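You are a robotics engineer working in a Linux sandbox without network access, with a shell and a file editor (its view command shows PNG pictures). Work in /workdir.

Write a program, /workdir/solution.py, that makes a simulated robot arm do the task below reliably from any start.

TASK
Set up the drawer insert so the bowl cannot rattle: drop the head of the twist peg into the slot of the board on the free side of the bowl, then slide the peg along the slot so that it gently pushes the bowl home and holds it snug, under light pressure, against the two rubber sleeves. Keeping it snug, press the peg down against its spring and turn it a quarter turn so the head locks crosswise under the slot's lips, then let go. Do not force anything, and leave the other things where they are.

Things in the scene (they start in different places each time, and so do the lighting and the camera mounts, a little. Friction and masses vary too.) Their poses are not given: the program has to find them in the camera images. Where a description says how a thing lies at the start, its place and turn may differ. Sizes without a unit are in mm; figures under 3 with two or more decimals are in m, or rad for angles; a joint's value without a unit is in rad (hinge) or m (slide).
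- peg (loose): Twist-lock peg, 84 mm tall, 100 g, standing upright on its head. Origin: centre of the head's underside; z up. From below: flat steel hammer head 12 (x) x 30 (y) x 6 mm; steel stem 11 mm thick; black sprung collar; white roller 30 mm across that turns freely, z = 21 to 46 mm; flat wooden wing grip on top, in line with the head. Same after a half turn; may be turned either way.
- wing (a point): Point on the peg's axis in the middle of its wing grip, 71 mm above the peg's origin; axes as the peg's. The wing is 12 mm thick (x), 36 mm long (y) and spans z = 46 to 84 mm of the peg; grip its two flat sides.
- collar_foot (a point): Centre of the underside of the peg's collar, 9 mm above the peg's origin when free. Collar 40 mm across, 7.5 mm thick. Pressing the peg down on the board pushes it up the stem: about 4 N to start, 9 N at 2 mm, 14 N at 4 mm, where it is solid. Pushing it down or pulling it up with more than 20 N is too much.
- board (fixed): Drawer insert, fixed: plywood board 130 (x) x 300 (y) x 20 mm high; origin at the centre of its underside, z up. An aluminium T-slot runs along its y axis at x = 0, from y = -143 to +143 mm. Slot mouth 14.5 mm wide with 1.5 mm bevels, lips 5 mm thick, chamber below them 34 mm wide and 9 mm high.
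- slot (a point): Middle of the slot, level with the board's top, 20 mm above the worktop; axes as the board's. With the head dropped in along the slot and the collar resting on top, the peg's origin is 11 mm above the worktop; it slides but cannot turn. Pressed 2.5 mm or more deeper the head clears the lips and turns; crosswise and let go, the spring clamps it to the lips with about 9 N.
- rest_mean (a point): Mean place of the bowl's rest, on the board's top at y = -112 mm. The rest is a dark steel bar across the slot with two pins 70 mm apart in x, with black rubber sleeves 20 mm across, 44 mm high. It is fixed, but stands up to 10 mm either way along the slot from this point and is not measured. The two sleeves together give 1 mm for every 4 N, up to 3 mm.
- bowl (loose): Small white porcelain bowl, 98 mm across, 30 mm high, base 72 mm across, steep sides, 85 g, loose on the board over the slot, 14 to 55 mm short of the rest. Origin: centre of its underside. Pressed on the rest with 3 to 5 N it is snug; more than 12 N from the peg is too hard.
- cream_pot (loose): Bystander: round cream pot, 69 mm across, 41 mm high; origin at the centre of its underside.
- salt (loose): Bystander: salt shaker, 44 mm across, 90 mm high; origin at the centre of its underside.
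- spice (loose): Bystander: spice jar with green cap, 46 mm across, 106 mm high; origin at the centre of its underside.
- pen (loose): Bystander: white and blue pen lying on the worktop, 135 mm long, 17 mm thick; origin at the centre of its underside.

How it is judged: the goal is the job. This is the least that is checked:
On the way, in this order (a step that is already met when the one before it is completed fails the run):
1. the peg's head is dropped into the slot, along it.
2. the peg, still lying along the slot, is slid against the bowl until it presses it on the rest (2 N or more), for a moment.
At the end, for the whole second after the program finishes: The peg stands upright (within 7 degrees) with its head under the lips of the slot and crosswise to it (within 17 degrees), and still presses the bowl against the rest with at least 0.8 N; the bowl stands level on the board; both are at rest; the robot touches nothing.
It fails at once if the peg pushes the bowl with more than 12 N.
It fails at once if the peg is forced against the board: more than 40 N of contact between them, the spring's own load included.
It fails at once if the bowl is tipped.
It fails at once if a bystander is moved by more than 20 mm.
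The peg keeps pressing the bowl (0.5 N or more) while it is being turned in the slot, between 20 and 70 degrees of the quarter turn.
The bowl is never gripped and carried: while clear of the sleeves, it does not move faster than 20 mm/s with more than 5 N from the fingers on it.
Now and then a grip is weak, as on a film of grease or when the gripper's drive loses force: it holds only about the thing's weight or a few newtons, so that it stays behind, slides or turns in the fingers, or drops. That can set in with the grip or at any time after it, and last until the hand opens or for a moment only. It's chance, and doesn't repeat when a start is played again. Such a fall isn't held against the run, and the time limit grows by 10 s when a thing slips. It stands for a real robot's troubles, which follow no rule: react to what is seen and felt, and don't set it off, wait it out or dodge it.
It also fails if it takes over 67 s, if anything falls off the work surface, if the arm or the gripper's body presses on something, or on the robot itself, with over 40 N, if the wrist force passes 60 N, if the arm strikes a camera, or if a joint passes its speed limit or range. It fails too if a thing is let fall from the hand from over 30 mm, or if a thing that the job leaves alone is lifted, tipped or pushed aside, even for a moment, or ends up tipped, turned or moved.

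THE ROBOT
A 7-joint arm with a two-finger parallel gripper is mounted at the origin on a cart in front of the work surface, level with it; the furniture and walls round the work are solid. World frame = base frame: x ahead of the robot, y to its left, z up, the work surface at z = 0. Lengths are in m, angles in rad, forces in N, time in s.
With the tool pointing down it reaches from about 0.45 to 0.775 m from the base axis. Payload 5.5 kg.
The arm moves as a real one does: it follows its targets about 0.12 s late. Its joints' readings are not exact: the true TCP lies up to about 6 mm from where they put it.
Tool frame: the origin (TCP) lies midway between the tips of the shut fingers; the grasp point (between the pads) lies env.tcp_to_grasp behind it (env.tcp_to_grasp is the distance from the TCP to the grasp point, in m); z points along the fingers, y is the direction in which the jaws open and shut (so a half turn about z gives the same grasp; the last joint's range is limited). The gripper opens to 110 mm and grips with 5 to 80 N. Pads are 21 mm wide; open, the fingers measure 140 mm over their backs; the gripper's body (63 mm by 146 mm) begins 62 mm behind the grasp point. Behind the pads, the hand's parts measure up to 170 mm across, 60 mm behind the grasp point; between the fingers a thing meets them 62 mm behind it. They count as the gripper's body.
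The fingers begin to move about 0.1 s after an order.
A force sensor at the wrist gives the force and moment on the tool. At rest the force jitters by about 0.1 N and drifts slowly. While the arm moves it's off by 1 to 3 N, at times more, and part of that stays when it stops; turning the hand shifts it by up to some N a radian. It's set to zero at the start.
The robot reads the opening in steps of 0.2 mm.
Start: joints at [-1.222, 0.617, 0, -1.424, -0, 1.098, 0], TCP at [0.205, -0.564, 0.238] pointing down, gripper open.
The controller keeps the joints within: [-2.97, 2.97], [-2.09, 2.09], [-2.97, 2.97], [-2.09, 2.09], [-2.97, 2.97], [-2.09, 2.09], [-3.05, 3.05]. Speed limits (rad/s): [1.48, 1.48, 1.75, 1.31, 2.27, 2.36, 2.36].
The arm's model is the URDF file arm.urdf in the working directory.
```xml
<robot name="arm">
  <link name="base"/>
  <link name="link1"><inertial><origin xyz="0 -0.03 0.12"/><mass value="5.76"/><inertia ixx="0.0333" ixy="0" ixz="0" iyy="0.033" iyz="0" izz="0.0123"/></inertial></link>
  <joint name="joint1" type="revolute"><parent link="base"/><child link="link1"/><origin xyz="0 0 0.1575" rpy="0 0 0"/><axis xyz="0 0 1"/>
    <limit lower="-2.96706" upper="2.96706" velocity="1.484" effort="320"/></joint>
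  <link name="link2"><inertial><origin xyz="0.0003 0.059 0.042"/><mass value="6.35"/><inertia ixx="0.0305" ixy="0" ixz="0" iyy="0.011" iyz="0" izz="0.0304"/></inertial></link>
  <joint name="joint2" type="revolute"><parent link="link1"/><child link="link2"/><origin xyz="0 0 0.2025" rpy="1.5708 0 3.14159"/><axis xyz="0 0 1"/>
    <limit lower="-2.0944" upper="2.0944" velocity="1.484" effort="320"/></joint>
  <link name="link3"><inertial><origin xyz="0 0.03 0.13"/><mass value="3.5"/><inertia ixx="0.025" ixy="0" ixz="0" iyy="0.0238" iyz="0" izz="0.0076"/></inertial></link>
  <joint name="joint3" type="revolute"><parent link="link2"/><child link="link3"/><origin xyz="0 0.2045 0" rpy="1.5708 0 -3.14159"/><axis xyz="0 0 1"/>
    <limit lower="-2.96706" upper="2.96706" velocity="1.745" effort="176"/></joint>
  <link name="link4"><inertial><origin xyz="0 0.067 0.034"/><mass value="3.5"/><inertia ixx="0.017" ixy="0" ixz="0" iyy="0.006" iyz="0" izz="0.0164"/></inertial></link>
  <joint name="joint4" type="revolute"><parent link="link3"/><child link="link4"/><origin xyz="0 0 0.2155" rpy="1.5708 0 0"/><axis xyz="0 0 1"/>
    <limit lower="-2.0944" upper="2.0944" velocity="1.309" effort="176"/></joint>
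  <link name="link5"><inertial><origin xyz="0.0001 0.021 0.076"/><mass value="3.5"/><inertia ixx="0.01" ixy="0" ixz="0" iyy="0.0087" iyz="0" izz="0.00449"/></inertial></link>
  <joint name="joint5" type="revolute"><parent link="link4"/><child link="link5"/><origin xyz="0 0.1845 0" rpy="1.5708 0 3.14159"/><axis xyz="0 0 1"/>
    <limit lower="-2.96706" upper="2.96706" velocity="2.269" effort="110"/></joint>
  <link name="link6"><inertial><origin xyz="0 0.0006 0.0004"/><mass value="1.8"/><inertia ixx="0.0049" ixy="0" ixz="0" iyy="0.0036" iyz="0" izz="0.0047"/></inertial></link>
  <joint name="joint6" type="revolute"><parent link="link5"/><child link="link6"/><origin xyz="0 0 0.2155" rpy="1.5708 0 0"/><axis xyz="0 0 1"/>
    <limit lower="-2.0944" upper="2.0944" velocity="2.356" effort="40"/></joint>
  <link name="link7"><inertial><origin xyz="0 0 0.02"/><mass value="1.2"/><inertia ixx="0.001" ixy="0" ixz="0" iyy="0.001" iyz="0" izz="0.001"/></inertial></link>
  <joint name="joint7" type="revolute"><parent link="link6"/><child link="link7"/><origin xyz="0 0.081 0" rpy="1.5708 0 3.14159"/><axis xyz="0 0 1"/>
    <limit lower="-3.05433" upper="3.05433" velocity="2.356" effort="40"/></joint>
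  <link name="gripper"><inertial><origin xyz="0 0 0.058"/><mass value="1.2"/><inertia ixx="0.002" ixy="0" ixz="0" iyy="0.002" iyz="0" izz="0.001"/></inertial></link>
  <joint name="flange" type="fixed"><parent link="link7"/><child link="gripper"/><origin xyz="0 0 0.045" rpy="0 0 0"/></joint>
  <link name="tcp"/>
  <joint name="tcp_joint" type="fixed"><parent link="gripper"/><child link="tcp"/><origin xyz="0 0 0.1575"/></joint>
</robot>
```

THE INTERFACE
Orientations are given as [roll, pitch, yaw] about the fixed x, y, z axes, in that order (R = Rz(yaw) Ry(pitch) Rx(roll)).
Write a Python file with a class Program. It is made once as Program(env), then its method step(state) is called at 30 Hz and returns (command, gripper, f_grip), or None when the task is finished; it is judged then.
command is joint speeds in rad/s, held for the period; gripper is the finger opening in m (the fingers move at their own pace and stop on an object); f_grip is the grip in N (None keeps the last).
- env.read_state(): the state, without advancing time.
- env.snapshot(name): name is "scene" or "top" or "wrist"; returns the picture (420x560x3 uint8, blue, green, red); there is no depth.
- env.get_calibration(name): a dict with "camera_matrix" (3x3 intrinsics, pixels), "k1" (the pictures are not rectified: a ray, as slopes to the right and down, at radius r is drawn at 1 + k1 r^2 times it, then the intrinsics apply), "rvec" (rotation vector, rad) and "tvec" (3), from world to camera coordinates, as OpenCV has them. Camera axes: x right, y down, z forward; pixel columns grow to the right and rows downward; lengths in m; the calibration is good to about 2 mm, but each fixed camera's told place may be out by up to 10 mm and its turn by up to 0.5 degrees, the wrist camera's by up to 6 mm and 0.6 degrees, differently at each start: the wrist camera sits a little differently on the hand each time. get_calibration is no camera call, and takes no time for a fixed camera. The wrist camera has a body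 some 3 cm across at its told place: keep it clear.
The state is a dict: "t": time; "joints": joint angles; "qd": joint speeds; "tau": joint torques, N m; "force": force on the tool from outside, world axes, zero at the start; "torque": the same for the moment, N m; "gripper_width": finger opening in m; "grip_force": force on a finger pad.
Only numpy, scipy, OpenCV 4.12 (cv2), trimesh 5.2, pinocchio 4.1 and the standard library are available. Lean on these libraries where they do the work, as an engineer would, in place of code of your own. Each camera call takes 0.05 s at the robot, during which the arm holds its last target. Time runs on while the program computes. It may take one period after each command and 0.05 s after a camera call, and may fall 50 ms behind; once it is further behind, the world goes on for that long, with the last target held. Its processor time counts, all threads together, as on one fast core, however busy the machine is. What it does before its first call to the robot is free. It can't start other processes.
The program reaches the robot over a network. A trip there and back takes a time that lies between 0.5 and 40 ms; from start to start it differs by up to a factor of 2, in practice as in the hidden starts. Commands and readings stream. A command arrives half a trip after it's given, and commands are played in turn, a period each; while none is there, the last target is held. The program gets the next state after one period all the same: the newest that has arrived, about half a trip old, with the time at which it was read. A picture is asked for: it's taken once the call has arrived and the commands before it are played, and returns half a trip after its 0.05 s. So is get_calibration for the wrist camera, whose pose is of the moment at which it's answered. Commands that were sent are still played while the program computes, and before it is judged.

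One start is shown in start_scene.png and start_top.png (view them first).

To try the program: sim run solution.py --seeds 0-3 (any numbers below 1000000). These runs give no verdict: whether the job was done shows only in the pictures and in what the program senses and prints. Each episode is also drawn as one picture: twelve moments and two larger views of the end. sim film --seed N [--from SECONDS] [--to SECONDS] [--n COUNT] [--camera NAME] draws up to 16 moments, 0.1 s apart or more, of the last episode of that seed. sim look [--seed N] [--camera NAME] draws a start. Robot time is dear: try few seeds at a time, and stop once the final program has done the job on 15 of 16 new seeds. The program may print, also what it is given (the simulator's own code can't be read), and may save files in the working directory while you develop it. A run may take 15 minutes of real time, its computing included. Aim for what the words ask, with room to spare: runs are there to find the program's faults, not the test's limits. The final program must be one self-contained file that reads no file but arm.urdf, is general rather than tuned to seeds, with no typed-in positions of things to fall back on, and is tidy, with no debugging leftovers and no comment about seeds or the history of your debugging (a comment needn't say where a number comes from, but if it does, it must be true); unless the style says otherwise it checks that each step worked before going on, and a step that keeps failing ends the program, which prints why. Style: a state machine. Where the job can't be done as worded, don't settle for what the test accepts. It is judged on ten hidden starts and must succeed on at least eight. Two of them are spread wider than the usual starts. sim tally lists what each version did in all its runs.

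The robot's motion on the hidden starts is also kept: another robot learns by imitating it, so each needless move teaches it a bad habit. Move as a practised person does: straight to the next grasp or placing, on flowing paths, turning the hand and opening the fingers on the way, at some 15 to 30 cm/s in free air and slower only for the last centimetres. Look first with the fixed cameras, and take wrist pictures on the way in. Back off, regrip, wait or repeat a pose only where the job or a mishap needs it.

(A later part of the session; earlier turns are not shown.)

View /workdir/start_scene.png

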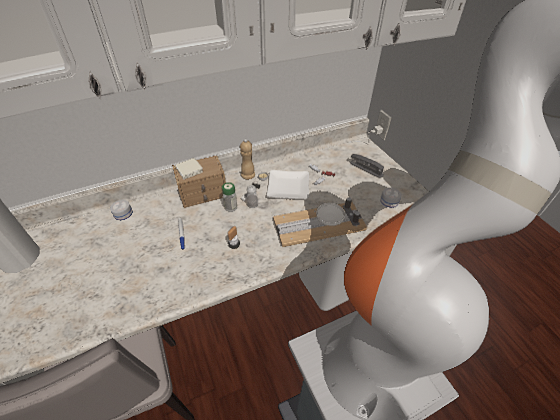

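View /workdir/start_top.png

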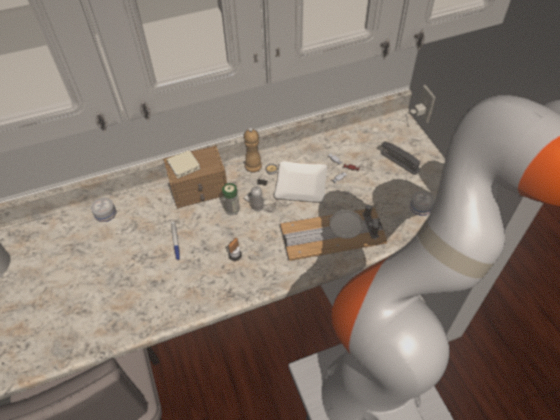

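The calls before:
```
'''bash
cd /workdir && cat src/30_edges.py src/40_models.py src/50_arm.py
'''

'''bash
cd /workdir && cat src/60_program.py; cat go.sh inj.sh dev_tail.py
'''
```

```text


# ---------------------------------------------------------------- fitting models to edges

# `samples` (n, 2, 3): points of a model's edge, each with a second point a little further along it.
# Going that way, `layer` is at least `least` higher on the right, in the picture, than on the left.
Edge = namedtuple("Edge", "samples layer least")


def segment(a, b, count):
    a, b = np.asarray(a, float), np.asarray(b, float)
    points = a + ((np.arange(count) + 0.5) / count)[:, None] * (b - a)
    return np.stack([points, points + 1e-4 * (b - a) / norm(b - a)], axis=1)


def outline(view, frame, solid, spacing=4.0):
    """Samples round the picture of a convex solid, which lies on their right."""
    uv = view.project(solid, frame)
    hull = cv2.convexHull(uv.astype(np.float32), returnPoints=False).ravel()
    hull = np.r_[hull, hull[0]]
    length = np.r_[0, np.cumsum(norm(np.diff(uv[hull], axis=0), axis=1))]
    at = np.linspace(0, length[-1], int(np.clip(length[-1] / spacing, 8, 150)), endpoint=False)[:, None] + (0.1, 0.4)
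    return np.stack([np.interp(at, length, column) for column in solid[hull].T], axis=-1)


def covered(uv, patch, margin):
    """Which pixels lie within `margin` of the convex hull of the pixels `patch`."""
    corners = cv2.convexHull(patch.astype(np.float32))[:, 0]
    sides = np.roll(corners, -1, axis=0) - corners
    inward = sides[:, ::-1] * (-1, 1) / (norm(sides, axis=1, keepdims=True) + 1e-9)
    return (uv @ inward.T - (corners * inward).sum(1) > -margin).all(1)


def in_sight(view, frame, samples, *solids):
    """The samples that are in the picture, and behind neither the hand nor `solids`."""
    uv = view.project(samples[:, 0], frame)
    keep = ((uv > 5) & (uv < np.array(view.grey.shape[::-1]) - 6)).all(1)
    for patch in view.blind + [view.project(solid, frame) for solid in solids]:
        keep &= ~covered(uv, patch, 3)
    return samples[keep]


def locate(view, frame, samples):
    """Pixels of edge samples, and unit vectors along the edge and towards its right."""
    uv = view.project(samples, frame)
    along = uv[:, 1] - uv[:, 0]
    along /= norm(along, axis=1, keepdims=True) + 1e-12
    return uv[:, 0], along, along[:, ::-1] * (-1, 1)


def best_shift(view, frame, edges, reach):
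    """(score, pixel shift) that puts most of the edges on steps in the picture."""
    size, total, count = 2 * reach + 1, np.zeros((2 * reach + 1,) * 2, np.float32), 0
    for samples, layer, least in edges:
        uv, _, right = locate(view, frame, samples)
        for high, low in zip((uv + 2 * right).tolist(), (uv - 2 * right).tolist()):
            rise = cv2.getRectSubPix(layer, (size, size), high) - cv2.getRectSubPix(layer, (size, size), low)
            total += np.clip(rise / (2 * least), -0.5, 1)
            count += 1
    _, score, _, at = cv2.minMaxLoc(cv2.GaussianBlur(total, (0, 0), 1.0))
    return score / max(count, 1), np.array(at) - reach


def trace(view, frame, edge, reach):
    """Search across an edge for the steepest rise: the samples found, their pixels and their normals."""
    if not len(edge.samples):
        return np.zeros((0, 3)), np.zeros((0, 2)), np.zeros((0, 2))
    uv, along, right = locate(view, frame, edge.samples)
    offsets = np.arange(-reach - 1.5, reach + 2, 0.5)
    lines = uv[:, None] + offsets[:, None] * right[:, None]
    profile = np.mean([view.sample(edge.layer, lines + k * along[:, None]) for k in (-1, 0, 1)], axis=0)
    rise = profile[:, 4:] - profile[:, :-4]
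    rows, at = np.arange(len(uv)), np.argmax(rise[:, 1:-1], axis=1) + 1
    before, top, after = rise[rows, at - 1], rise[rows, at], rise[rows, at + 1]
    found = (top > edge.least) & (top > np.maximum(before, after))
    shift = offsets[at + 2] + 0.25 * (after - before) / np.maximum(2 * top - before - after, 1e-9)
    return edge.samples[found, 0], (uv + shift[:, None] * right)[found], right[found]


def fit(view, model, expected, spread, reaches, start=None, about=(0.0, 0.0, 0.0)):
    """Fit the pose of `model(view, pose) -> edges` by robust Gauss-Newton.

    The pose is held to `expected` by `spread` (three shifts and three turns in its own axes; 0 = fixed).
    Returns the pose and the share of the edge samples that lie on edges of the picture."""
    spread, about = np.asarray(spread, float), np.asarray(about)
    free = np.diag(spread)[:, spread > 0]
    x = np.zeros(free.shape[1]) if start is None else np.asarray(start)[spread > 0] / spread[spread > 0]
    for reach in reaches:
        frame = nudge(expected, free @ x, about)
        edges = model(view, frame)
        points, uv, right = map(np.vstack, zip(*(trace(view, frame, edge, reach) for edge in edges)))
        if len(points) < 8:
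            return frame, 0.0

        def misses(x):
            return ((view.project(points, nudge(expected, free @ x, about)) - uv) * right).sum(1)

        miss, step = misses(x), np.zeros(len(x))
        J = np.stack([(misses(x + d) - miss) / 1e-3 for d in 1e-3 * np.eye(len(x))], axis=1)
        for scale in reach * np.array([2, 1, 0.5, 0.4, 0.4]):
            weight = (1 + ((miss + J @ step) / scale) ** 2) ** -2 / EDGE_NOISE ** 2
            step = -np.linalg.solve((J.T * weight) @ J + np.eye(len(x)), (J.T * weight) @ miss + x)
        x = x + step
    share = np.sum(np.abs(miss + J @ step) < 1.0) / sum(len(edge.samples) for edge in edges)
    return nudge(expected, free @ x, about), share


def shift_to_move(view, frame, point, shift):
    """The move along x and y of `frame` that shifts the picture of its `point` by `shift` pixels."""
    uv = view.project(np.asarray(point) + 1e-3 * np.array([[0, 0, 0], [1, 0, 0], [0, 1, 0]]), frame)
    return 1e-3 * np.linalg.lstsq((uv[1:] - uv[0]).T, shift, rcond=None)[0]


# ---------------------------------------------------------------- what the wrist camera measures

def hand_solids(width):
    """The fingers and the gripper's body in the tool frame."""
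    fingers = [np.vstack([box((-0.0105, 0.0105), side * (width / 2 + np.array([0, 0.0125])), (0,)),
                          box((-0.0105, 0.0105), side * (width / 2 + np.array([0, 0.017])), (-0.07,))]) for side in (-1, 1)]
    return fingers + [box((-0.031, 0.0), (-0.045, 0.045), (-0.087,))]


def calibrate_wrist(view, width):
    """The wrist camera's true pose in the tool frame, from the open pads; `view` has its told pose."""
    pads = [box((-0.0105, 0.0105), side * (width / 2 + np.array([0, 0.003])), (-0.0265, 0)) for side in (-1, 1)]
    dark = -np.minimum(view.image.max(2), 90).astype(np.float32)

    def model(view, frame):
        return [Edge(outline(view, frame, pad), dark, 8) for pad in pads]

    tool = np.eye(4)
    _, shift = best_shift(view, tool, model(view, tool), 24)
    start = np.r_[shift_to_move(view, tool, (0, 0, -0.013), shift), np.zeros(4)]
    tool, share = fit(view, model, tool, [0.004] * 3 + [0.005] * 3, (8, 4, 2, 2), start, view.camera[:3, 3])
    return inv(tool) @ view.camera if share > 0.6 else None


def is_lying(peg):
    return peg[2, 2] < 0.5


def peg_edges(view, peg):
    """The brown wing, the black collar and the white roller in front of the collar."""
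    wing = in_sight(view, peg, outline(view, peg, WING))
    collar = in_sight(view, peg, outline(view, peg, COLLAR_FROM_SIDE if is_lying(peg) else COLLAR), WING, ROLLER)
    roller = in_sight(view, peg, outline(view, peg, ROLLER), WING)
    roller = roller[covered(view.project(roller[:, 0], peg), view.project(COLLAR, peg), -3)]
    return [Edge(wing, view.brown, 0.15), Edge(collar[:, ::-1], view.grey, 8), Edge(roller, view.grey, 8)]


def measure_peg(view, rough, reach, turns=(0,)):
    """Pose of the standing peg near `rough`, and the share of its edges that were found."""
    middle = (0, 0, 0.05)
    pixels = view.span(reach, apply(rough, middle))
    tries = [nudge(rough, [0, 0, 0, 0, 0, a]) for a in np.radians(turns)]
    (_, shift), peg = max(((best_shift(view, T, peg_edges(view, T), pixels), T) for T in tries), key=lambda f: f[0][0])
    start = np.r_[shift_to_move(view, peg, middle, shift), np.zeros(4)]
    return fit(view, peg_edges, peg, (0.02, 0.02, 0.001, 0, 0, 0.3), (7, 4, 2, 2), start)


def measure_held(view, tool, held, height=0.001):
    """Pose in the tool frame of the gripped peg, last known as `held`; None if it is not there."""
    pads = (0, 0, GRASP_Z + 0.013)
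    peg, share = fit(view, peg_edges, tool @ held, (0.0005, 0.003, height, 0, 0, 0), (5, 3, 2, 2))
    if share < 0.75:
        tries = [nudge(tool @ HELD, [0, 0, -slide, tilt, 0, 0], pads)
                 for slide in np.arange(-0.006, 0.025, 0.006) for tilt in np.radians(np.arange(-32, 33, 8))]
        ranked = sorted(((*best_shift(view, T, peg_edges(view, T), 12), T) for T in tries), key=lambda f: -f[0])
        fits = [fit(view, peg_edges, T, (0.0005, 0.01, 0.01, 0.2, 0, 0), (8, 5, 3, 2, 2),
                    np.r_[0, shift_to_move(view, T, (0, 0, 0.04), shift)[1], np.zeros(4)], pads) for _, shift, T in ranked[:4]]
        peg, share = max([(peg, share + 0.1), *fits], key=lambda f: f[1])
    NOTE("  held", share, (inv(tool) @ peg)[:3, 3] * 1e3, np.degrees(pitch_of(inv(tool) @ peg)))
    return inv(tool) @ peg if share > 0.55 else None


def resting_poses(board, xy):
    """The ways a loose peg can rest at xy: standing, or lying with its wing on edge or flat."""
    on_board = over_board(board, xy)
    floor = board[2, 3] + BOARD_TOP * on_board
    heights = [floor, board[2, 3] + SEATED_Z] if on_board else [floor]
    poses = [pose(rot_z(a), (*xy, z)) for z in heights for a in np.radians(np.arange(0, 180, 30))]
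    for roll, dip, z in ((0, 2, 0.020), (90, 10, 0.022)):
        R = pin.exp3(np.radians([90 + dip, 0, 0])) @ rot_z(np.radians(roll))
        poses += [pose(rot_z(a) @ R, (*xy, floor + z)) for a in np.radians(np.arange(0, 360, 18))]
    return poses


def find_loose_peg(view, board, near):
    """Pose of the peg, standing or lying, within a hand's breadth or two of `near`; None if it is not seen."""
    blobs = cv2.morphologyEx(cv2.GaussianBlur(view.brown, (0, 0), 4), cv2.MORPH_TOPHAT, np.ones((65, 65), np.uint8))
    blobs = cv2.GaussianBlur(blobs, (0, 0), 6)
    blobs[norm(np.dstack(np.indices(blobs.shape)[::-1]) - view.project(near), axis=-1) > view.span(0.17, near)] = 0
    for patch in view.blind:
        hull = cv2.convexHull(patch.astype(np.int32))
        cv2.fillConvexPoly(blobs, hull, 0)
        cv2.polylines(blobs, [hull], True, 0, 16)
    best = (None, 0.0)
    for _ in range(6):
        uv = cv2.minMaxLoc(blobs)[3]
        cv2.circle(blobs, uv, 28, 0, -1)
        tries = []
        for T in resting_poses(board, view.on_plane(uv, 0.03)[:2]):
            wing = apply(T, (0, 0, WING_Z))
            T = pose(p=view.on_plane(uv, wing[2]) - wing) @ T
            score, shift = best_shift(view, T, peg_edges(view, T), 12)
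            tries.append((score, pose(p=view.on_plane(uv + shift, wing[2]) - view.on_plane(uv, wing[2])) @ T))
        for _, T in sorted(tries, key=lambda f: -f[0])[:4]:
            best = max(best, refit_loose_peg(view, T), key=lambda f: f[1])
        NOTE("  loose", uv, best[1])
        if best[1] > 0.75:
            break
    return best[0] if best[1] > 0.58 else None


def refit_loose_peg(view, rough):
    """Fit the peg's place and heading on the surface it rests on."""
    level = pose(p=apply(rough, (0, 0, 0.045)))
    attitude = inv(level) @ rough

    def model(view, frame):
        return [Edge(apply(attitude, samples), *rest) for samples, *rest in peg_edges(view, frame @ attitude)]

    level, share = fit(view, model, level, (0.01, 0.01, 0.001, 0, 0, 0.3), (8, 6, 4, 3, 2))
    in_view = sum(len(edge.samples) for edge in model(view, level))
    return level @ attitude, share * min(1, in_view / 50)


def pitch_of(held):
    """How far the hand must lean to hold the peg upright."""
    return np.arctan2(-held[0, 2], -held[2, 2])


def slipped(held, before, limit):
    """Whether the peg's ends have moved in the hand by more than `limit`."""
    ends = [(0, 0, 0), (0, 0, WING_Z)]
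    return held is None or norm(apply(held, ends) - apply(before, ends), axis=1).max() > limit


def board_edges(view, board, hidden):
    """The borders of the two wooden strips."""
    y, t, z = BOARD_HALF[1], TRACK_HALF, BOARD_TOP
    rim = outline(view, board, BOARD, 6)
    rim = rim[np.abs(rim[:, 0, 0]) > t + 0.003]
    track = np.vstack([segment((-t, -y, z), (-t, y, z), 70), segment((t, y, z), (t, -y, z), 70)])
    return [Edge(in_sight(view, board, samples, *hidden), view.warm, 0.15) for samples in (rim, track)]


def bowl_edges(view, bowl):
    """The bowl's rim where wood lies behind it."""
    rim = in_sight(view, bowl, outline(view, bowl, BOWL))
    return [Edge(rim[np.abs(rim[:, 0, 0]) > 0.018][:, ::-1], view.warm, 0.15)]


def rest_edges(view, rest):
    """The dark bar against the track, and the bar and the sleeves against the wood."""
    bar = in_sight(view, rest, outline(view, rest, BAR, 2), *SLEEVES)[:, ::-1]
    on_track = np.abs(bar[:, 0, 0]) < TRACK_HALF
    sleeves = in_sight(view, rest, np.vstack([outline(view, rest, s, 3) for s in SLEEVES]), BAR)[:, ::-1]
    return [Edge(bar[on_track], view.grey, 8), Edge(np.vstack([bar[~on_track], sleeves]), view.warm, 0.15)]


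def measure_board(view, rough, bowl_y, reaches):
    hidden = [BOWL + (0, bowl_y, 0)]
    return fit(view, lambda v, board: board_edges(v, board, hidden), rough, (0.01, 0.01, 0.005, 0, 0, 0.04), reaches)


def measure_along_slot(view, board, model, y, reach):
    """Place along the slot of a thing that is within `reach` of y; None if it is not seen."""
    rough = board @ pose(p=(0, y, 0))
    _, shift = best_shift(view, rough, model(view, rough), view.span(reach, rough[:3, 3]))
    start = np.r_[shift_to_move(view, rough, (0, 0, 0.035), shift), np.zeros(4)]
    found, share = fit(view, model, rough, (0.01, 0.03, 0, 0, 0, 0), (6, 3, 2), start)
    NOTE("  along", share, (inv(board) @ found)[:2, 3]*1e3)
    return (inv(board) @ found)[1, 3] if share > 0.25 else None


# ---------------------------------------------------------------- motion

def tool_pose(x):
    """Tool pose from (x, y, z, yaw, pitch); pitch leans the hand about the jaws' axis."""
    return pose(rot_z(x[3]) @ pin.exp3(np.array([0, x[4], 0])) @ np.diag([1.0, -1, -1]), x[:3])


def ease(ticks):
    """Shares of a minimum-jerk move, one for each tick."""
    s = np.linspace(0, 1, max(int(ticks), 1) + 1)
    return np.diff(s ** 3 * (10 - 15 * s + 6 * s * s))


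def stroke(controls, speed=CRUISE, slow_end=0.0, end_speed=0.05):
    """Steps, one for each tick, along the B-spline of `controls`; slow over the last `slow_end` metres."""
    controls = np.asarray(controls, float)
    degree = min(3, len(controls) - 1)
    knots = np.r_[np.zeros(degree), np.linspace(0, 1, len(controls) - degree + 1), np.ones(degree)]
    path = BSpline(knots, controls, degree)(np.linspace(0, 1, 200))
    change = np.diff(path, axis=0)
    ds = np.maximum(np.maximum(norm(change[:, :3], axis=1), norm(change[:, 3:], axis=1) * CRUISE / TURN_RATE), 1e-9)
    s = np.r_[0, np.cumsum(ds)]
    left = s[-1] - s
    v2 = np.minimum(speed ** 2, 2 * ACCELERATION * np.minimum(s, left))
    if slow_end:
        v2 = np.minimum(v2, end_speed ** 2 + 2 * ACCELERATION * np.maximum(left - slow_end, 0))
    v = np.sqrt(v2)
    t = np.r_[0, np.cumsum(2 * ds / (v[1:] + v[:-1]))]
    s_at = CubicHermiteSpline(t, s, v)(np.minimum(np.arange(0, t[-1] + DT, DT), t[-1]))
    steps = np.diff([np.interp(s_at, s, column) for column in path.T], axis=1)
    return np.array([np.convolve(row, np.ones(5) / 5) for row in steps]).T


def beyond(value, limit):
    return value - np.clip(value, -limit, limit)


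def give_way(force, free=2.0):
    """Slow velocity that relieves the part of `force` beyond `free` newtons."""
    return np.clip(0.001 * beyond(force, free), -0.004, 0.004)


class Arm:
    """Kinematics, and the planned motion: a sum of overlapping strokes in (x, y, z, yaw, pitch)."""

    def __init__(self):
        self.model = pin.buildModelFromUrdf("arm.urdf")
        self.data = self.model.createData()
        self.frame = self.model.getFrameId("tcp")
        self.steps = np.zeros((0, 5))
        self.q = self.target = None

    def start(self, q):
        self.q = np.array(q, float)
        T = self.forward(q)
        self.target = np.r_[T[:3, 3], yaw_of(T) % (2 * np.pi), 0]

    def forward(self, q):
        pin.framesForwardKinematics(self.model, self.data, np.asarray(q, float))
        return self.data.oMf[self.frame].homogeneous

    @staticmethod
    def reaches(x):
        """Whether the elbow and the last joint have the range for hand coordinates x."""
        span = norm(apply(tool_pose(x), (0, 0, -0.2835)) - (0, 0, 0.36))  # wrist to shoulder
        return 0.42 < span < 0.80 and abs(x[3] - bearing(x) - np.pi) < 2.75

    @property
    def goal(self):
        return self.target + self.steps.sum(0)

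    @property
    def moving(self):
        return len(self.steps) > 0

    def add(self, steps, delay=0):
        delay = max(delay, 0)
        missing = delay + len(steps) - len(self.steps)
        if missing > 0:
            self.steps = np.vstack([self.steps, np.zeros((missing, 5))])
        self.steps[delay:delay + len(steps)] += steps

    def go(self, *controls, overlap=0.0, **limits):
        """Add a stroke from the present goal, begun `overlap` seconds before the planned motion ends."""
        self.add(stroke([self.goal, *controls], **limits), len(self.steps) - round(overlap / DT))

    def shift(self, change, duration):
        """Blend a change of the goal into the motion, starting now."""
        self.add(np.outer(ease(round(duration / DT)), change))

    def brake(self, duration=0.25):
        """Drop the plan and come to rest."""
        self.steps = self.steps[:1] * np.linspace(1, 0, round(duration / DT) + 2)[1:-1, None] if self.moving else self.steps

    def tick(self):
        """Joint speeds for the next period."""
        if self.moving:
            self.target = self.target + self.steps[0]
            self.steps = self.steps[1:]
        wanted, q = tool_pose(self.target), self.q.copy()
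        for _ in range(3):
            T = self.forward(q)
            error = np.r_[wanted[:3, 3] - T[:3, 3], pin.log3(wanted[:3, :3] @ T[:3, :3].T)]
            J = pin.computeFrameJacobian(self.model, self.data, q, self.frame, pin.LOCAL_WORLD_ALIGNED)
            Jw = J * JOINT_EASE
            q += JOINT_EASE * (Jw.T @ np.linalg.solve(Jw @ Jw.T + 1e-5 * np.eye(6), error))
            q = np.clip(q, self.model.lowerPositionLimit + 0.015, self.model.upperPositionLimit - 0.015)
        speeds = (q - self.q) / DT
        speeds /= max(1.0, np.max(np.abs(speeds) / (0.85 * self.model.velocityLimit)))
        self.q = self.q + speeds * DT
        return speeds
```

```text


# ---------------------------------------------------------------- the state machine

class Failure(Exception):
    """The job can't go on; the text says why."""


class Program:
    """Each state is a generator that yields once a period and returns the next state."""

    def __init__(self, env):
        self.env = env
        self.arm = Arm()
        self.state = None        # the robot's newest readings
        self.opening, self.grip = FULL_OPENING, LIGHT_GRIP
        self.wrenches = deque(maxlen=4)
        self.tare = np.zeros(6)
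        self.lens = self.mount = None  # the wrist camera's calibration, and its pose in the tool frame
        self.board = None        # pose
        self.peg = None          # pose, while it is not gripped
        self.held = HELD         # the peg's pose in the tool frame, while it is
        self.home = None         # where the peg first stood
        self.tall = None         # where tall things stand
        self.bowl_y = REST_Y + BOWL_TO_REST + 0.035
        self.rest_y, self.rest_doubt = REST_Y, REST_PLAY
        self.snug_y = None       # the peg's place along the slot with the bowl snug
        self.astray = False      # from losing the peg until it is gripped again
        self.name = self.trouble = ""
        self.machine = self.run()

    def step(self, state):
        self.state = state
        self.wrenches.append(np.r_[state["force"], state["torque"]])
        try:
            next(self.machine)
        except StopIteration:
            return None
        return self.arm.tick(), self.opening, self.grip

    def run(self):
        state, visits = self.survey, Counter()
        try:
            while state:
                self.name = state.__name__
                visits[self.name] += 1
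                if visits[self.name] > MAX_VISITS:
                    raise Failure(f"it keeps going wrong ({self.trouble})")
                state = yield from state()
            print("Done: the peg is locked with the bowl snug.")
        except Failure as failure:
            print(f"Gave up in {self.name}: {failure}.")

    def mishap(self, trouble, remedy):
        """Note what went wrong and hand on the state that deals with it."""
        self.trouble = trouble
        print(f"{self.state['t']:.1f} s, {self.name}: {trouble}; going on with {remedy.__name__}.")
        return remedy

    # ------------------------------------------------------------ sensing

    def look(self):
        """A wrist picture, and the tool's pose at the moment it was taken."""
        before = self.env.read_state()
        image = self.env.snapshot("wrist")
        after = self.env.read_state()
        joints = CubicHermiteSpline(*([s[key] for s in (before, after)] for key in ("t", "joints", "qd")))
        tool = self.arm.forward(joints(max(after["t"] - CAMERA_TIME, before["t"])))
        view = View(image, self.lens, tool @ self.mount)
        view.hide(tool, *hand_solids(after["gripper_width"]))
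        if self.astray:  # the wing may be over the board, where only its darkness sets it off
            view.brown = view.warm - 0.5 * view.light
        return view, tool

    def look_at_peg(self):
        """As look(), for measuring the peg, part of which the bowl may hide."""
        view, tool = self.look()
        view.hide(self.board, BOWL + (0, self.bowl_y, 0))
        return view, tool

    def felt(self, samples=2):
        """Force on the peg across the slot, along it and upwards, and the moment about its axis.

        The level forces come from the wrist's moments, which motion disturbs far less."""
        wrench = np.mean(list(self.wrenches)[-samples:], axis=0) - self.tare
        force, moment = wrench.reshape(2, 3) @ self.board[:3, :3]
        return np.array([-moment[1] / LEVER, moment[0] / LEVER, force[2], moment[2]])

    def grip_holds(self):
        on_wing = abs(self.state["gripper_width"] - WING_THICKNESS) < 0.0015
        return on_wing and self.state["grip_force"] > 0.6 * LIGHT_GRIP

    def hand_empty(self):
        return self.state["gripper_width"] < 0.6 * WING_THICKNESS

    def held_peg(self):
        """The gripped peg's pose now."""
        return self.arm.forward(self.state["joints"]) @ self.held

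    def on_board(self, peg):
        """The peg's origin in the board's frame."""
        return apply(inv(self.board), peg[:3, 3])

    def in_slot(self, peg):
        x, y, z = self.on_board(peg)
        return abs(x) < 0.004 and abs(y) < BOARD_HALF[1] and z < BOARD_TOP - 0.004

    def angle_to_slot(self, peg):
        """From -45 to 135 degrees."""
        return np.pi / 4 + wrap(yaw_of(peg) - yaw_of(self.board) - np.pi / 4, np.pi)

    # ------------------------------------------------------------ hand coordinates to aim for

    def holding_at(self, point, yaw):
        """Holding the peg upright with its origin at `point`."""
        x = np.r_[0, 0, 0, yaw, pitch_of(self.held)]
        x[:3] = point - apply(tool_pose(x), self.held[:3, 3])
        return x

    def slot_yaw(self):
        """The hand's yaw with the peg along the slot and the camera on the bowl's side."""
        return np.pi + wrap(yaw_of(self.board) - np.pi / 2)

    def over_entry(self, z):
        """Holding the peg at height z over the slot, a little short of the bowl."""
        return self.holding_at(apply(self.board, (0, self.bowl_y + PEG_TO_BOWL + ENTRY_GAP, z)), self.slot_yaw())

    def at_peg(self, above, near_yaw=None):
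        """`above` the grasp of the standing peg; of its two yaws, the one nearer to `near_yaw`."""
        if near_yaw is None:  # as near to the slot's yaw as the last joint's range allows
            near_yaw = bearing(self.peg[:2, 3]) + np.radians(114)
        yaw = near_yaw + wrap(yaw_of(self.peg) + np.pi / 2 - near_yaw, np.pi)
        return np.r_[apply(self.peg, (0, 0, GRASP_Z + above)), yaw, 0]

    def has_room(self, hand):
        """Whether the fingers, the gripper's body and the camera clear the board and what stands on it."""
        fingers = box((-0.0105, 0.0105), np.outer((-1, 1), self.opening / 2 + np.array([0, 0.013])).ravel(), (0, -0.015))
        body = box((-0.032,), np.linspace(-0.085, 0.085, 5), (-0.075, -0.11))
        camera = self.mount[:3, 3] + box(*[(-0.015, 0.015)] * 3)
        x, y, z = apply(inv(self.board) @ tool_pose(hand), np.vstack([fingers, body, camera])).T
        board = (np.abs(x) < BOARD_HALF[0] + 0.001) & (np.abs(y) < BOARD_HALF[1] + 0.001)
        return bool(np.all(z > 0.002 + board * np.where(y < self.bowl_y + 0.055, 0.066, BOARD_TOP)))

    # ------------------------------------------------------------ moves shared by the states

    def creep(self, x=0.0, y=0.0, z=0.0):
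        """Add one period of motion at a velocity given in the board's axes."""
        self.arm.add(np.r_[self.board[:3, :3] @ (x, y, z), 0, 0][None] * DT)

    def finish(self, wait=0.0, early=0.0):
        """Play the planned motion up to `early` seconds before its end, then wait."""
        while len(self.arm.steps) > round(early / DT):
            yield
        for _ in range(round(wait / DT)):
            yield

    def approach(self):
        """Come down from above to hover over the standing peg."""
        self.opening = OPENING
        self.arm.go(self.at_peg(HOVER + 0.04), self.at_peg(HOVER), overlap=0.2)
        yield from self.finish(early=0.2)

    def take(self):
        """Close on the wing of the standing peg; returns the state to go on with."""
        in_slot = self.in_slot(self.peg)
        self.opening, self.grip = 0.0, FIRM_GRIP if in_slot else LIGHT_GRIP
        self.held, self.astray = HELD, False
        self.tare = np.mean(self.wrenches, axis=0) - (0, 0, PEG_WEIGHT, 0, 0, 0)
        for _ in range(20):
            yield
            if self.grip_holds():
                return self.resume if in_slot else self.carry
        return self.mishap("the fingers have no hold on the wing", self.regrip)

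    def lean_on_bowl(self, force):
        """Slide along the slot until the bowl pushes back with `force`; tells whether it came to that."""
        touch = self.rest_y + BOWL_TO_REST + PEG_TO_BOWL
        steady = 0
        for _ in range(round(15 / DT)):
            y = self.on_board(self.held_peg())[1]
            self.bowl_y = min(self.bowl_y, y - PEG_TO_BOWL)
            if y < touch - self.rest_doubt - 0.009 or not self.grip_holds():
                break
            side, pushing, up, _ = self.felt()
            speed = (force - pushing) / SLEEVE_RATE / FORCE_TIME
            if pushing < 1.2:
                speed = max(speed, min(PUSH_SPEED, (y - touch - self.rest_doubt) / 0.5))
            self.creep(give_way(side), -speed, give_way(max(up, 0)))
            steady = steady + 1 if abs(force - pushing) < 0.3 else 0
            yield
            if steady == 4:
                return True
        return False

    def let_go(self):
        """Ease off the spring, if it is pressed, until the head meets the lips; then open the hand."""
        for _ in range(round(2 / DT)):
            spring = self.felt(1)[2]
            if spring < CLAMP_FORCE - 1.5:
                break
            self.creep(z=max(0.001, (spring - CLAMP_FORCE) / SPRING_RATE / 0.33))
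            yield
        peg = self.held_peg()
        self.peg = pose(rot_z(yaw_of(peg)), peg[:3, 3])
        if self.in_slot(peg):
            self.peg[2, 3] = self.board[2, 3] + np.clip(self.on_board(peg)[2], LOCKED_Z, SEATED_Z)
        self.opening = OPENING
        for _ in range(30):
            yield
            if self.state["gripper_width"] > 0.7 * OPENING:
                return
        raise Failure("the hand does not open")

    # ------------------------------------------------------------ states: the job

    def survey(self):
        """Find the board and the peg with the fixed cameras, and calibrate the wrist camera."""
        views = []
        for name in ("top", "scene"):
            calibration = self.env.get_calibration(name)
            views.append(View(self.env.snapshot(name), calibration, calibration_pose(calibration)))
        self.arm.start(self.state["joints"])
        self.lens = self.env.get_calibration("wrist")
        told = inv(self.arm.forward(self.state["joints"])) @ calibration_pose(self.lens)
        self.mount = calibrate_wrist(View(self.env.snapshot("wrist"), self.lens, told), self.state["gripper_width"])
        self.board = find_board(views)
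        self.peg = None if self.board is None else find_peg(views, self.board)
        for name, found in (("finger pads", self.mount), ("board", self.board), ("peg", self.peg)):
            if found is None:
                yield
                return self.mishap(f"can't see the {name}", self.survey)
        self.home = self.peg[:2, 3].copy()
        self.tall = find_tall_things(views, self.board, self.peg)
        return self.reach

    def reach(self):
        """Swing over the board to the peg, measuring the bowl and its rest on the way."""
        start, hover = self.arm.target, self.at_peg(HOVER)
        # The hand starts beside a wall: it leaves sideways, and turns only once it is clear.
        # It then keeps near the base and low, because cupboards hang over the back of the worktop.
        early, late = bearing(start) + np.array([0.38, 0.72]) * (bearing(hover) - bearing(start))
        self.arm.go(start + (0, 0.12, 0, 0, 0),
                    (0.53 * np.cos(early), 0.53 * np.sin(early), 0.20, start[3], 0),
                    (0.50 * np.cos(late), 0.50 * np.sin(late), 0.17, (start[3] + hover[3]) / 2, 0),
                    hover + (0, 0, 0.06, 0, 0), hover)
        middle = apply(self.board, (0, REST_Y + 0.04, 0.03))
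        ahead = self.arm.target + np.cumsum(self.arm.steps, axis=0)
        seen = np.array([apply(inv(tool_pose(x) @ self.mount), middle) for x in ahead])
        best_view = np.argmin(norm(seen[:, :2] / seen[:, 2:] - (0, -0.15), axis=1))
        for _ in range(best_view + LAG_TICKS):
            yield
        view, _ = self.look()
        self.opening = OPENING
        board, share = measure_board(view, self.board, self.bowl_y, (24, 12, 5, 2))
        if share > 0.3:
            self.board = board
            self.peg[2, 3] = board[2, 3]
        bowl_y = measure_along_slot(view, self.board, bowl_edges, self.bowl_y, 0.035)
        if bowl_y is not None:
            self.bowl_y = bowl_y
        yield
        rest_y = measure_along_slot(view, self.board, rest_edges, REST_Y, REST_PLAY + 0.002)
        if rest_y is not None and share > 0.3:
            self.rest_y, self.rest_doubt = rest_y, 0.0
        NOTE("flyover", share, self.bowl_y, rest_y or 9, "coarse yaw", yaw_of(self.peg))
        yield from self.finish(early=0.3)
        return self.grasp

    def grasp(self):
        """Home in on the wing with two wrist pictures, and grip it."""
        yaw, floor = self.arm.goal[3], self.peg[2, 3]
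        for _ in range(2):  # a picture taken on the move may be blurred
            peg, share = measure_peg(self.look_at_peg()[0], self.peg, 0.022, (-24, -12, 0, 12, 24))
            NOTE("peg", share, peg[:3, 3], yaw_of(peg))
            if share > 0.4:
                break
            yield from self.finish(wait=0.15)
        else:
            return self.mishap("the peg is not under the hand", self.search)
        self.peg = pose(peg[:3, :3], (*peg[:2, 3], floor))
        self.arm.shift(self.at_peg(HOVER, yaw) - self.arm.goal, 0.45)
        self.arm.go(self.at_peg(0, yaw), speed=0.08, overlap=0.25)
        while self.arm.target[2] > floor + GRASP_Z + 0.03:
            yield
        peg, share = measure_peg(self.look_at_peg()[0], self.peg, 0.007, (-8, 0, 8))
        NOTE("peg", share, peg[:3, 3], yaw_of(peg))
        if share < 0.55:
            return self.mishap("the peg is not made out between the fingers", self.search)
        self.peg = peg
        self.arm.shift(self.at_peg(0, yaw) - self.arm.goal, 0.3)
        yield from self.finish(early=0.1)
        return (yield from self.take())

    def carry(self):
        """Lift the peg and bring it over the slot."""
        here, entry = self.arm.goal, self.over_entry(ENTRY_Z)
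        over = self.over_entry(HIGH_CARRY_Z if in_the_way(self.tall, here[:2], entry[:2], 0.045) else CARRY_Z)
        up = np.r_[here[:2], max(over[2], here[2] + 0.04), here[3:]]
        self.arm.go(0.3 * here + 0.7 * up, up, 0.9 * up + 0.1 * over, 0.2 * up + 0.8 * over,
                    over, 0.7 * over + 0.3 * entry, entry, slow_end=0.02, end_speed=0.04)
        while len(self.arm.steps) > 16:
            yield
            if self.hand_empty():
                return self.mishap("the peg has slipped out of the hand", self.search)
        return self.aim

    def aim(self):
        """Measure the peg in the hand, the slot and the bowl in one picture, and line the peg up."""
        view, tool = self.look()
        held = measure_held(view, tool, self.held)
        if held is None:
            return self.mishap("the peg is not seen in the hand", self.search)
        moved, self.held = slipped(held, self.held, 0.004), held
        view.hide(tool @ held, COLLAR, ROLLER, WING)
        board, share = measure_board(view, self.board, self.bowl_y, (12, 5, 2))
        bowl_y = measure_along_slot(view, board, bowl_edges, self.bowl_y, 0.025)
        NOTE("slot", share, board[:3, 3], bowl_y or 9)
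        if share < 0.4 or bowl_y is None:
            self.arm.brake()
            self.arm.go(self.over_entry(CARRY_Z + 0.02))
            yield from self.finish(wait=0.15)
            return self.mishap("the slot and the bowl are not made out", self.aim)
        moved |= abs(bowl_y - self.bowl_y) > 0.006
        self.board, self.bowl_y = board, bowl_y
        if moved:
            self.arm.brake(0.1)
            self.arm.go(self.over_entry(ENTRY_Z + 0.008), self.over_entry(ENTRY_Z), speed=0.1, overlap=0.1)
        else:
            self.arm.shift(self.over_entry(ENTRY_Z) - self.arm.goal, 0.35)
        yield from self.finish(early=0.2)
        return self.insert

    def insert(self):
        """Lower the head through the slot's mouth until the collar meets the board."""
        for _ in range(9):
            self.creep(z=-0.012)
            yield
        self.tare = np.mean(self.wrenches, axis=0)
        while self.felt()[2] < 2.2:
            z = self.on_board(self.held_peg())[2]
            if self.hand_empty():
                return self.mishap("the peg has slipped out of the hand", self.search)
            if z < SEATED_Z - 0.004:
                return self.mishap("the collar is not felt on the board", self.regrip)
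            self.creep(x=give_way(self.felt()[0]), z=-0.012 if z > SEATED_Z + 0.0035 else -0.005)
            yield
        # The touch tells the peg's height in the hand better than a picture does.
        error = SEATED_Z - self.on_board(self.held_peg())[2]
        NOTE("seated", self.on_board(self.held_peg()) * 1e3)
        self.arm.shift((0, 0, GLIDE, 0, 0), 0.2)
        yield
        view, tool = self.look_at_peg()
        if abs(error) < 0.003:
            held = measure_held(view, tool, nudge(self.held, (0, 0, error, 0, 0, 0)), height=0.0002)
            if slipped(held, HELD, 0.005) or not self.grip_holds():
                return self.mishap("the grip is not sound", self.regrip)
            self.held, self.grip = held, FIRM_GRIP
            return self.push
        held = measure_held(view, tool, self.held)
        if held is not None and self.in_slot(tool @ held):
            self.held = held
            return self.mishap("the peg has slid in the fingers", self.regrip)
        self.arm.go(self.arm.goal + (0, 0, 0.012, 0, 0))
        yield from self.finish(wait=0.1)
        return self.mishap("the head has not gone into the slot", self.aim)

    def push(self):
        """Slide the peg along the slot until it presses the bowl on both sleeves."""
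        snug = yield from self.lean_on_bowl(SNUG_FORCE)
        short = self.bowl_y > self.rest_y + self.rest_doubt + BOWL_TO_REST
        NOTE("snug", self.on_board(self.held_peg()) * 1e3, (self.bowl_y - self.rest_y - BOWL_TO_REST) * 1e3, self.felt(4))
        if snug and (short or abs(self.felt(4)[0]) > 0.8):
            snug = (yield from self.lean_on_bowl(SEATING_FORCE)) and (yield from self.lean_on_bowl(SNUG_FORCE))
            NOTE("seated bowl", self.on_board(self.held_peg()) * 1e3, self.felt(4))
        if not snug:
            return self.mishap("the peg does not get the bowl snug", self.regrip)
        if slipped(measure_held(*self.look_at_peg(), self.held, height=0.0002), self.held, 0.0008):
            return self.mishap("the peg has moved in the fingers", self.regrip)
        self.snug_y = self.on_board(self.held_peg())[1]
        return self.press

    def press(self):
        """Press the peg down against its spring, at its snug place, until the head is below the lips."""
        lowest, steady = self.on_board(self.held_peg())[2] - GLIDE - 0.0047, 0
        for _ in range(round(4 / DT)):
            x, y, z = self.on_board(self.held_peg())
            if z < lowest or not self.grip_holds():
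                break
            lack, off = PRESS_FORCE - self.felt()[2], np.array([x, y - self.snug_y])
            self.creep(*(-4 * beyond(off, 0.0002)), -min(0.006, lack / SPRING_RATE / FORCE_TIME))
            steady = steady + 1 if abs(lack) < 0.5 and norm(off) < 0.0005 else 0
            yield
            if steady == 2:
                NOTE("pressed", self.on_board(self.held_peg()) * 1e3, self.felt())
                return self.turn
        return self.mishap("the spring is not pressed home", self.regrip)

    def turn(self):
        """Turn the peg about its own axis until it is crosswise, keeping the bowl snug."""
        point, yaw = apply(tool_pose(self.arm.goal), self.held[:3, 3]), self.arm.goal[3]
        angle = wrap(self.slot_yaw() + np.pi / 2 - yaw - np.pi / 4, np.pi) + np.pi / 4
        shares = np.r_[0, np.cumsum(ease(15 + 25 * abs(angle)))]
        self.arm.add(np.diff([self.holding_at(point, yaw + a) for a in angle * shares], axis=0))
        for _ in range(len(shares) + LAG_TICKS):
            side, pushing, up, twist = self.felt(3)
            if up < PRESS_FORCE - 5 or not self.grip_holds():
                return self.mishap("the grip has given way", self.regrip)
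            if abs(twist) > 0.25:
                return self.mishap("the head has jammed", self.regrip)
            self.creep(x=give_way(side), y=give_way(pushing - SNUG_FORCE, 0.4))
            yield
        self.snug_y = self.on_board(self.held_peg())[1]
        NOTE("turned", self.on_board(self.held_peg()) * 1e3, self.felt())
        return self.release

    def release(self):
        """Let go, lift the hand away, and see that the peg stands locked where the bowl was snug."""
        yield from self.let_go()
        self.arm.go(self.arm.goal + (0, 0, HOVER, 0, 0), speed=0.15)
        yield from self.finish()
        peg, share = measure_peg(self.look_at_peg()[0], self.peg, 0.004, (-15, 0, 15))
        NOTE("final", share, self.on_board(peg) * 1e3, np.degrees(self.angle_to_slot(peg)), (self.on_board(peg)[1] - self.snug_y) * 1e3)
        if share < 0.5:
            return self.mishap("the peg is not seen in its place", self.search)
        if abs(self.angle_to_slot(peg) - np.pi / 2) > np.radians(8) or self.on_board(peg)[1] > self.snug_y + 0.0016:
            self.peg = peg
            return self.mishap("the peg has not stayed locked in its place", self.grasp)
        return None

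    # ------------------------------------------------------------ states: after a mishap

    def regrip(self):
        """Let the peg stand, and take it afresh."""
        self.arm.brake(0.07)
        yield from self.let_go()
        yield from self.finish(wait=0.2)
        peg, share = measure_peg(self.look_at_peg()[0], self.peg, 0.012, (-12, 0, 12))
        NOTE("regrip", share, self.on_board(peg) * 1e3, np.degrees(self.angle_to_slot(peg)))
        if share < 0.55:
            return self.mishap("the peg is not between the fingers", self.search)
        self.peg = peg
        self.arm.go(self.at_peg(0, self.arm.goal[3]), speed=0.05)
        yield from self.finish(wait=0.2)
        return (yield from self.take())

    def resume(self):
        """Go on from a fresh grip on the peg as it stands in the slot."""
        clamped = self.snug_y is not None and abs(self.angle_to_slot(self.peg)) > np.radians(4.5)
        view, tool = self.look_at_peg()
        error = (LOCKED_Z if clamped else SEATED_Z) - self.on_board(tool @ HELD)[2]
        held = measure_held(view, tool, nudge(HELD, (0, 0, error, 0, 0, 0)), height=0.0003)
        if slipped(held, HELD, 0.005):
            return self.mishap("the peg sits badly in the fingers", self.regrip)
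        self.held = held
        if clamped:
            return self.press
        place = apply(self.board, (0, self.on_board(tool @ held)[1], SEATED_Z + GLIDE))
        yaw = self.arm.goal[3]
        self.arm.go(self.holding_at(place, yaw + wrap(self.slot_yaw() - yaw, np.pi)))
        yield from self.finish()
        return self.push

    def search(self):
        """Look for the peg from above: where it was lost, then where it first stood."""
        lost = self.arm.forward(self.state["joints"])[:2, 3]
        self.arm.brake()
        self.opening, self.astray = OPENING, True
        yield from self.finish(wait=0.2)
        for place in (lost, self.home):
            here = self.arm.goal
            self.arm.go((*here[:2], 0.16, here[3], 0), (*place, 0.16, here[3], 0))
            yield from self.finish(early=0.2)
            self.opening = FULL_OPENING
            yield from self.finish(wait=0.3)
            peg = find_loose_peg(self.look_at_peg()[0], self.board, np.r_[place, 0])
            if peg is not None:
                self.peg = peg
                if is_lying(peg):
                    return self.pick_up
                yield from self.approach()
                return self.grasp
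        raise Failure("the peg is lost from sight")

    def pick_up(self):
        """Grip the lying peg by its wing, with the hand leaning over the wing's end."""
        wing = apply(self.peg, (0, 0, 0.062))
        floor = self.board[2, 3] + BOARD_TOP * over_board(self.board, wing[:2])
        yaw = bearing(wing) + np.pi + wrap(bearing(self.peg[:2, 2]) - bearing(wing))
        across = np.array([-np.sin(yaw), np.cos(yaw), 0])
        self.opening = np.ptp(apply(self.peg, WING) @ across) + 0.009
        grips = [np.r_[wing[:2] + aside * across[:2], max(wing[2] - 0.003, floor + 0.011), yaw, -lean]
                 for lean in np.radians([38, 30, 22]) for aside in (0, 0.003, -0.003)]
        grip = next((x for x in grips if self.arm.reaches(x) and self.has_room(x)), None)
        if grip is None:
            raise Failure("the peg has fallen over, and lies where the hand can't pick it up")
        self.arm.go(grip + (0, 0, 0.13, 0, 0), grip + (0, 0, 0.08, 0, 0), grip + (0, 0, 0.04, 0, 0), grip,
                    slow_end=0.03, end_speed=0.025)
        while self.arm.moving:
            yield
            if self.state["force"][2] > 10:
                self.arm.brake(0)
                return self.mishap("the fingers have met something", self.search)
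        yield from self.finish(wait=0.1)
        self.opening, self.grip = 0.0, FIRM_GRIP
        yield from self.finish(wait=0.5)
        if self.hand_empty():
            return self.mishap("the fingers have missed the wing", self.search)
        self.held = inv(self.arm.forward(self.state["joints"])) @ self.peg
        self.held[1, 3] = 0
        return self.stand_up

    def stand_up(self):
        """Swing the peg upright and set it down where it first stood, leaning along the worktop."""
        foot = np.r_[self.home, self.board[2, 3]]
        poses = [self.holding_at(foot + (0, 0, 0.008), yaw) for yaw in np.radians([80, 280, 265])]
        clear = [x for x in poses if not in_the_way(self.tall, self.home, apply(tool_pose(x), (0, 0, -0.2))[:2], 0.1)]
        down = next(filter(self.arm.reaches, clear), None)
        if down is None:
            self.opening = 0.060
            yield from self.finish(wait=0.3)
            raise Failure("there is no room to stand the fallen peg up")
        here = self.arm.goal
        self.arm.go(here + (0, 0, 0.08, 0, 0), (here + down) / 2 + (0, 0, 0.10, 0, 0), down + (0, 0, 0.06, 0, 0), down,
                    slow_end=0.02)
        yield from self.finish(wait=0.2)
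        if self.hand_empty():
            return self.mishap("the peg has slipped out of the hand", self.search)
        self.tare, self.grip = self.wrenches[-1], LIGHT_GRIP
        while self.felt()[2] < 2.0 and self.arm.target[2] > down[2] - 0.014:
            self.creep(z=-0.005)
            yield
        self.peg = pose(rot_z(yaw_of(self.held_peg())), foot)
        self.opening = 0.065
        yield from self.finish(wait=0.35)
        self.arm.go(self.arm.goal + (0, 0, 0.07, 0, 0))
        self.arm.go((*self.home, 0.15, down[3], 0), overlap=0.2)
        yield from self.finish(early=0.2)
        yield from self.approach()
        return self.grasp
#!/bin/bash
# usage: go.sh seeds [extra tail]
cd /workdir; cat src/* > lib.py; cat lib.py dev_tail.py $2 > dev.py
sim run dev.py --seeds $1 > last.log; cat last.log | grep -v "^  printed\|drawn, pic" | sed 's/(forces smoothed.*limit)//'; grep "drawn" last.log | sed 's/.*pics.//' | tr '\n' ' '
python - <<'F'
import re,os
for b in re.split(r'(?m)^(?=seed \d+:)',open('last.log').read()):
    m=re.search(r'seed (\d+):.*?name (\d+)',b,re.S)
    if m: os.rename('data/r_%s.pkl'%m[2],'data/r%s.pkl'%m[1])
F
#!/bin/bash
cd /workdir; (cat seeds_tail.py; echo "PLAN=$2"; cat inj_tail.py) > tmp_tail.py; ./go.sh $1 tmp_tail.py

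import pickle, time
np.set_printoptions(precision=4, suppress=True, linewidth=150)
_P = Program
def NOTE(*a):
    print('%.2f' % _P.me.state['t'], *[np.round(x, 4) if not isinstance(x, str) else x for x in a]); _P.me.notes.append((_P.me.state['t'],) + a)
class Spy:
    def __init__(s, env, p): s.e, s.p = env, p
    def __getattr__(s, n): return getattr(s.e, n)
    def snapshot(s, n):
        im = s.e.snapshot(n)
        s.p.raw.append((n, im, s.e.read_state(), s.e.get_calibration(n) if n != 'wrist' else None)); return im
class Program(_P):
    def __init__(s, env):
        _P.me = s; s.log = []; s.pics = []; s.raw = []; s.notes = []; s.last = None
        _P.__init__(s, Spy(env, s))
    def look(s):
        v, T = _P.look(s)
        s.pics.append(dict(tag=s.name, im=v.image, tool=T, st=s.env.read_state(), **{k: np.copy(getattr(s, k)) for k in ('board', 'peg', 'held', 'bowl_y') if getattr(s, k, None) is not None}))
        return v, T
    def step(s, st):
        try: r = _P.step(s, st)
        except Exception:
            import traceback; print(traceback.format_exc()); r = None
        if s.name != s.last: print('%.2f ->' % st['t'], s.name); s.last = s.name
        if s.arm.q is not None: s.log.append(dict(st, qc=s.arm.q.copy(), x=s.arm.target.copy(), tag=s.name, w=s.opening, tare=s.tare))
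        if r is None:
            name = '%06d' % (abs(s.env.get_calibration('top')['rvec'][0]) * 1e9 % 1e6); print('name', name)
            pickle.dump(dict(log=s.log, pics=s.pics, raw=[r for r in s.raw if r[0] != 'wrist'] + [r for r in s.raw if r[0] == 'wrist'][:1], notes=s.notes, **{k: getattr(s, k, None) for k in ('lens', 'mount', 'board', 'held')}), open('data/r_%s.pkl' % name, 'wb'))
        return r
```

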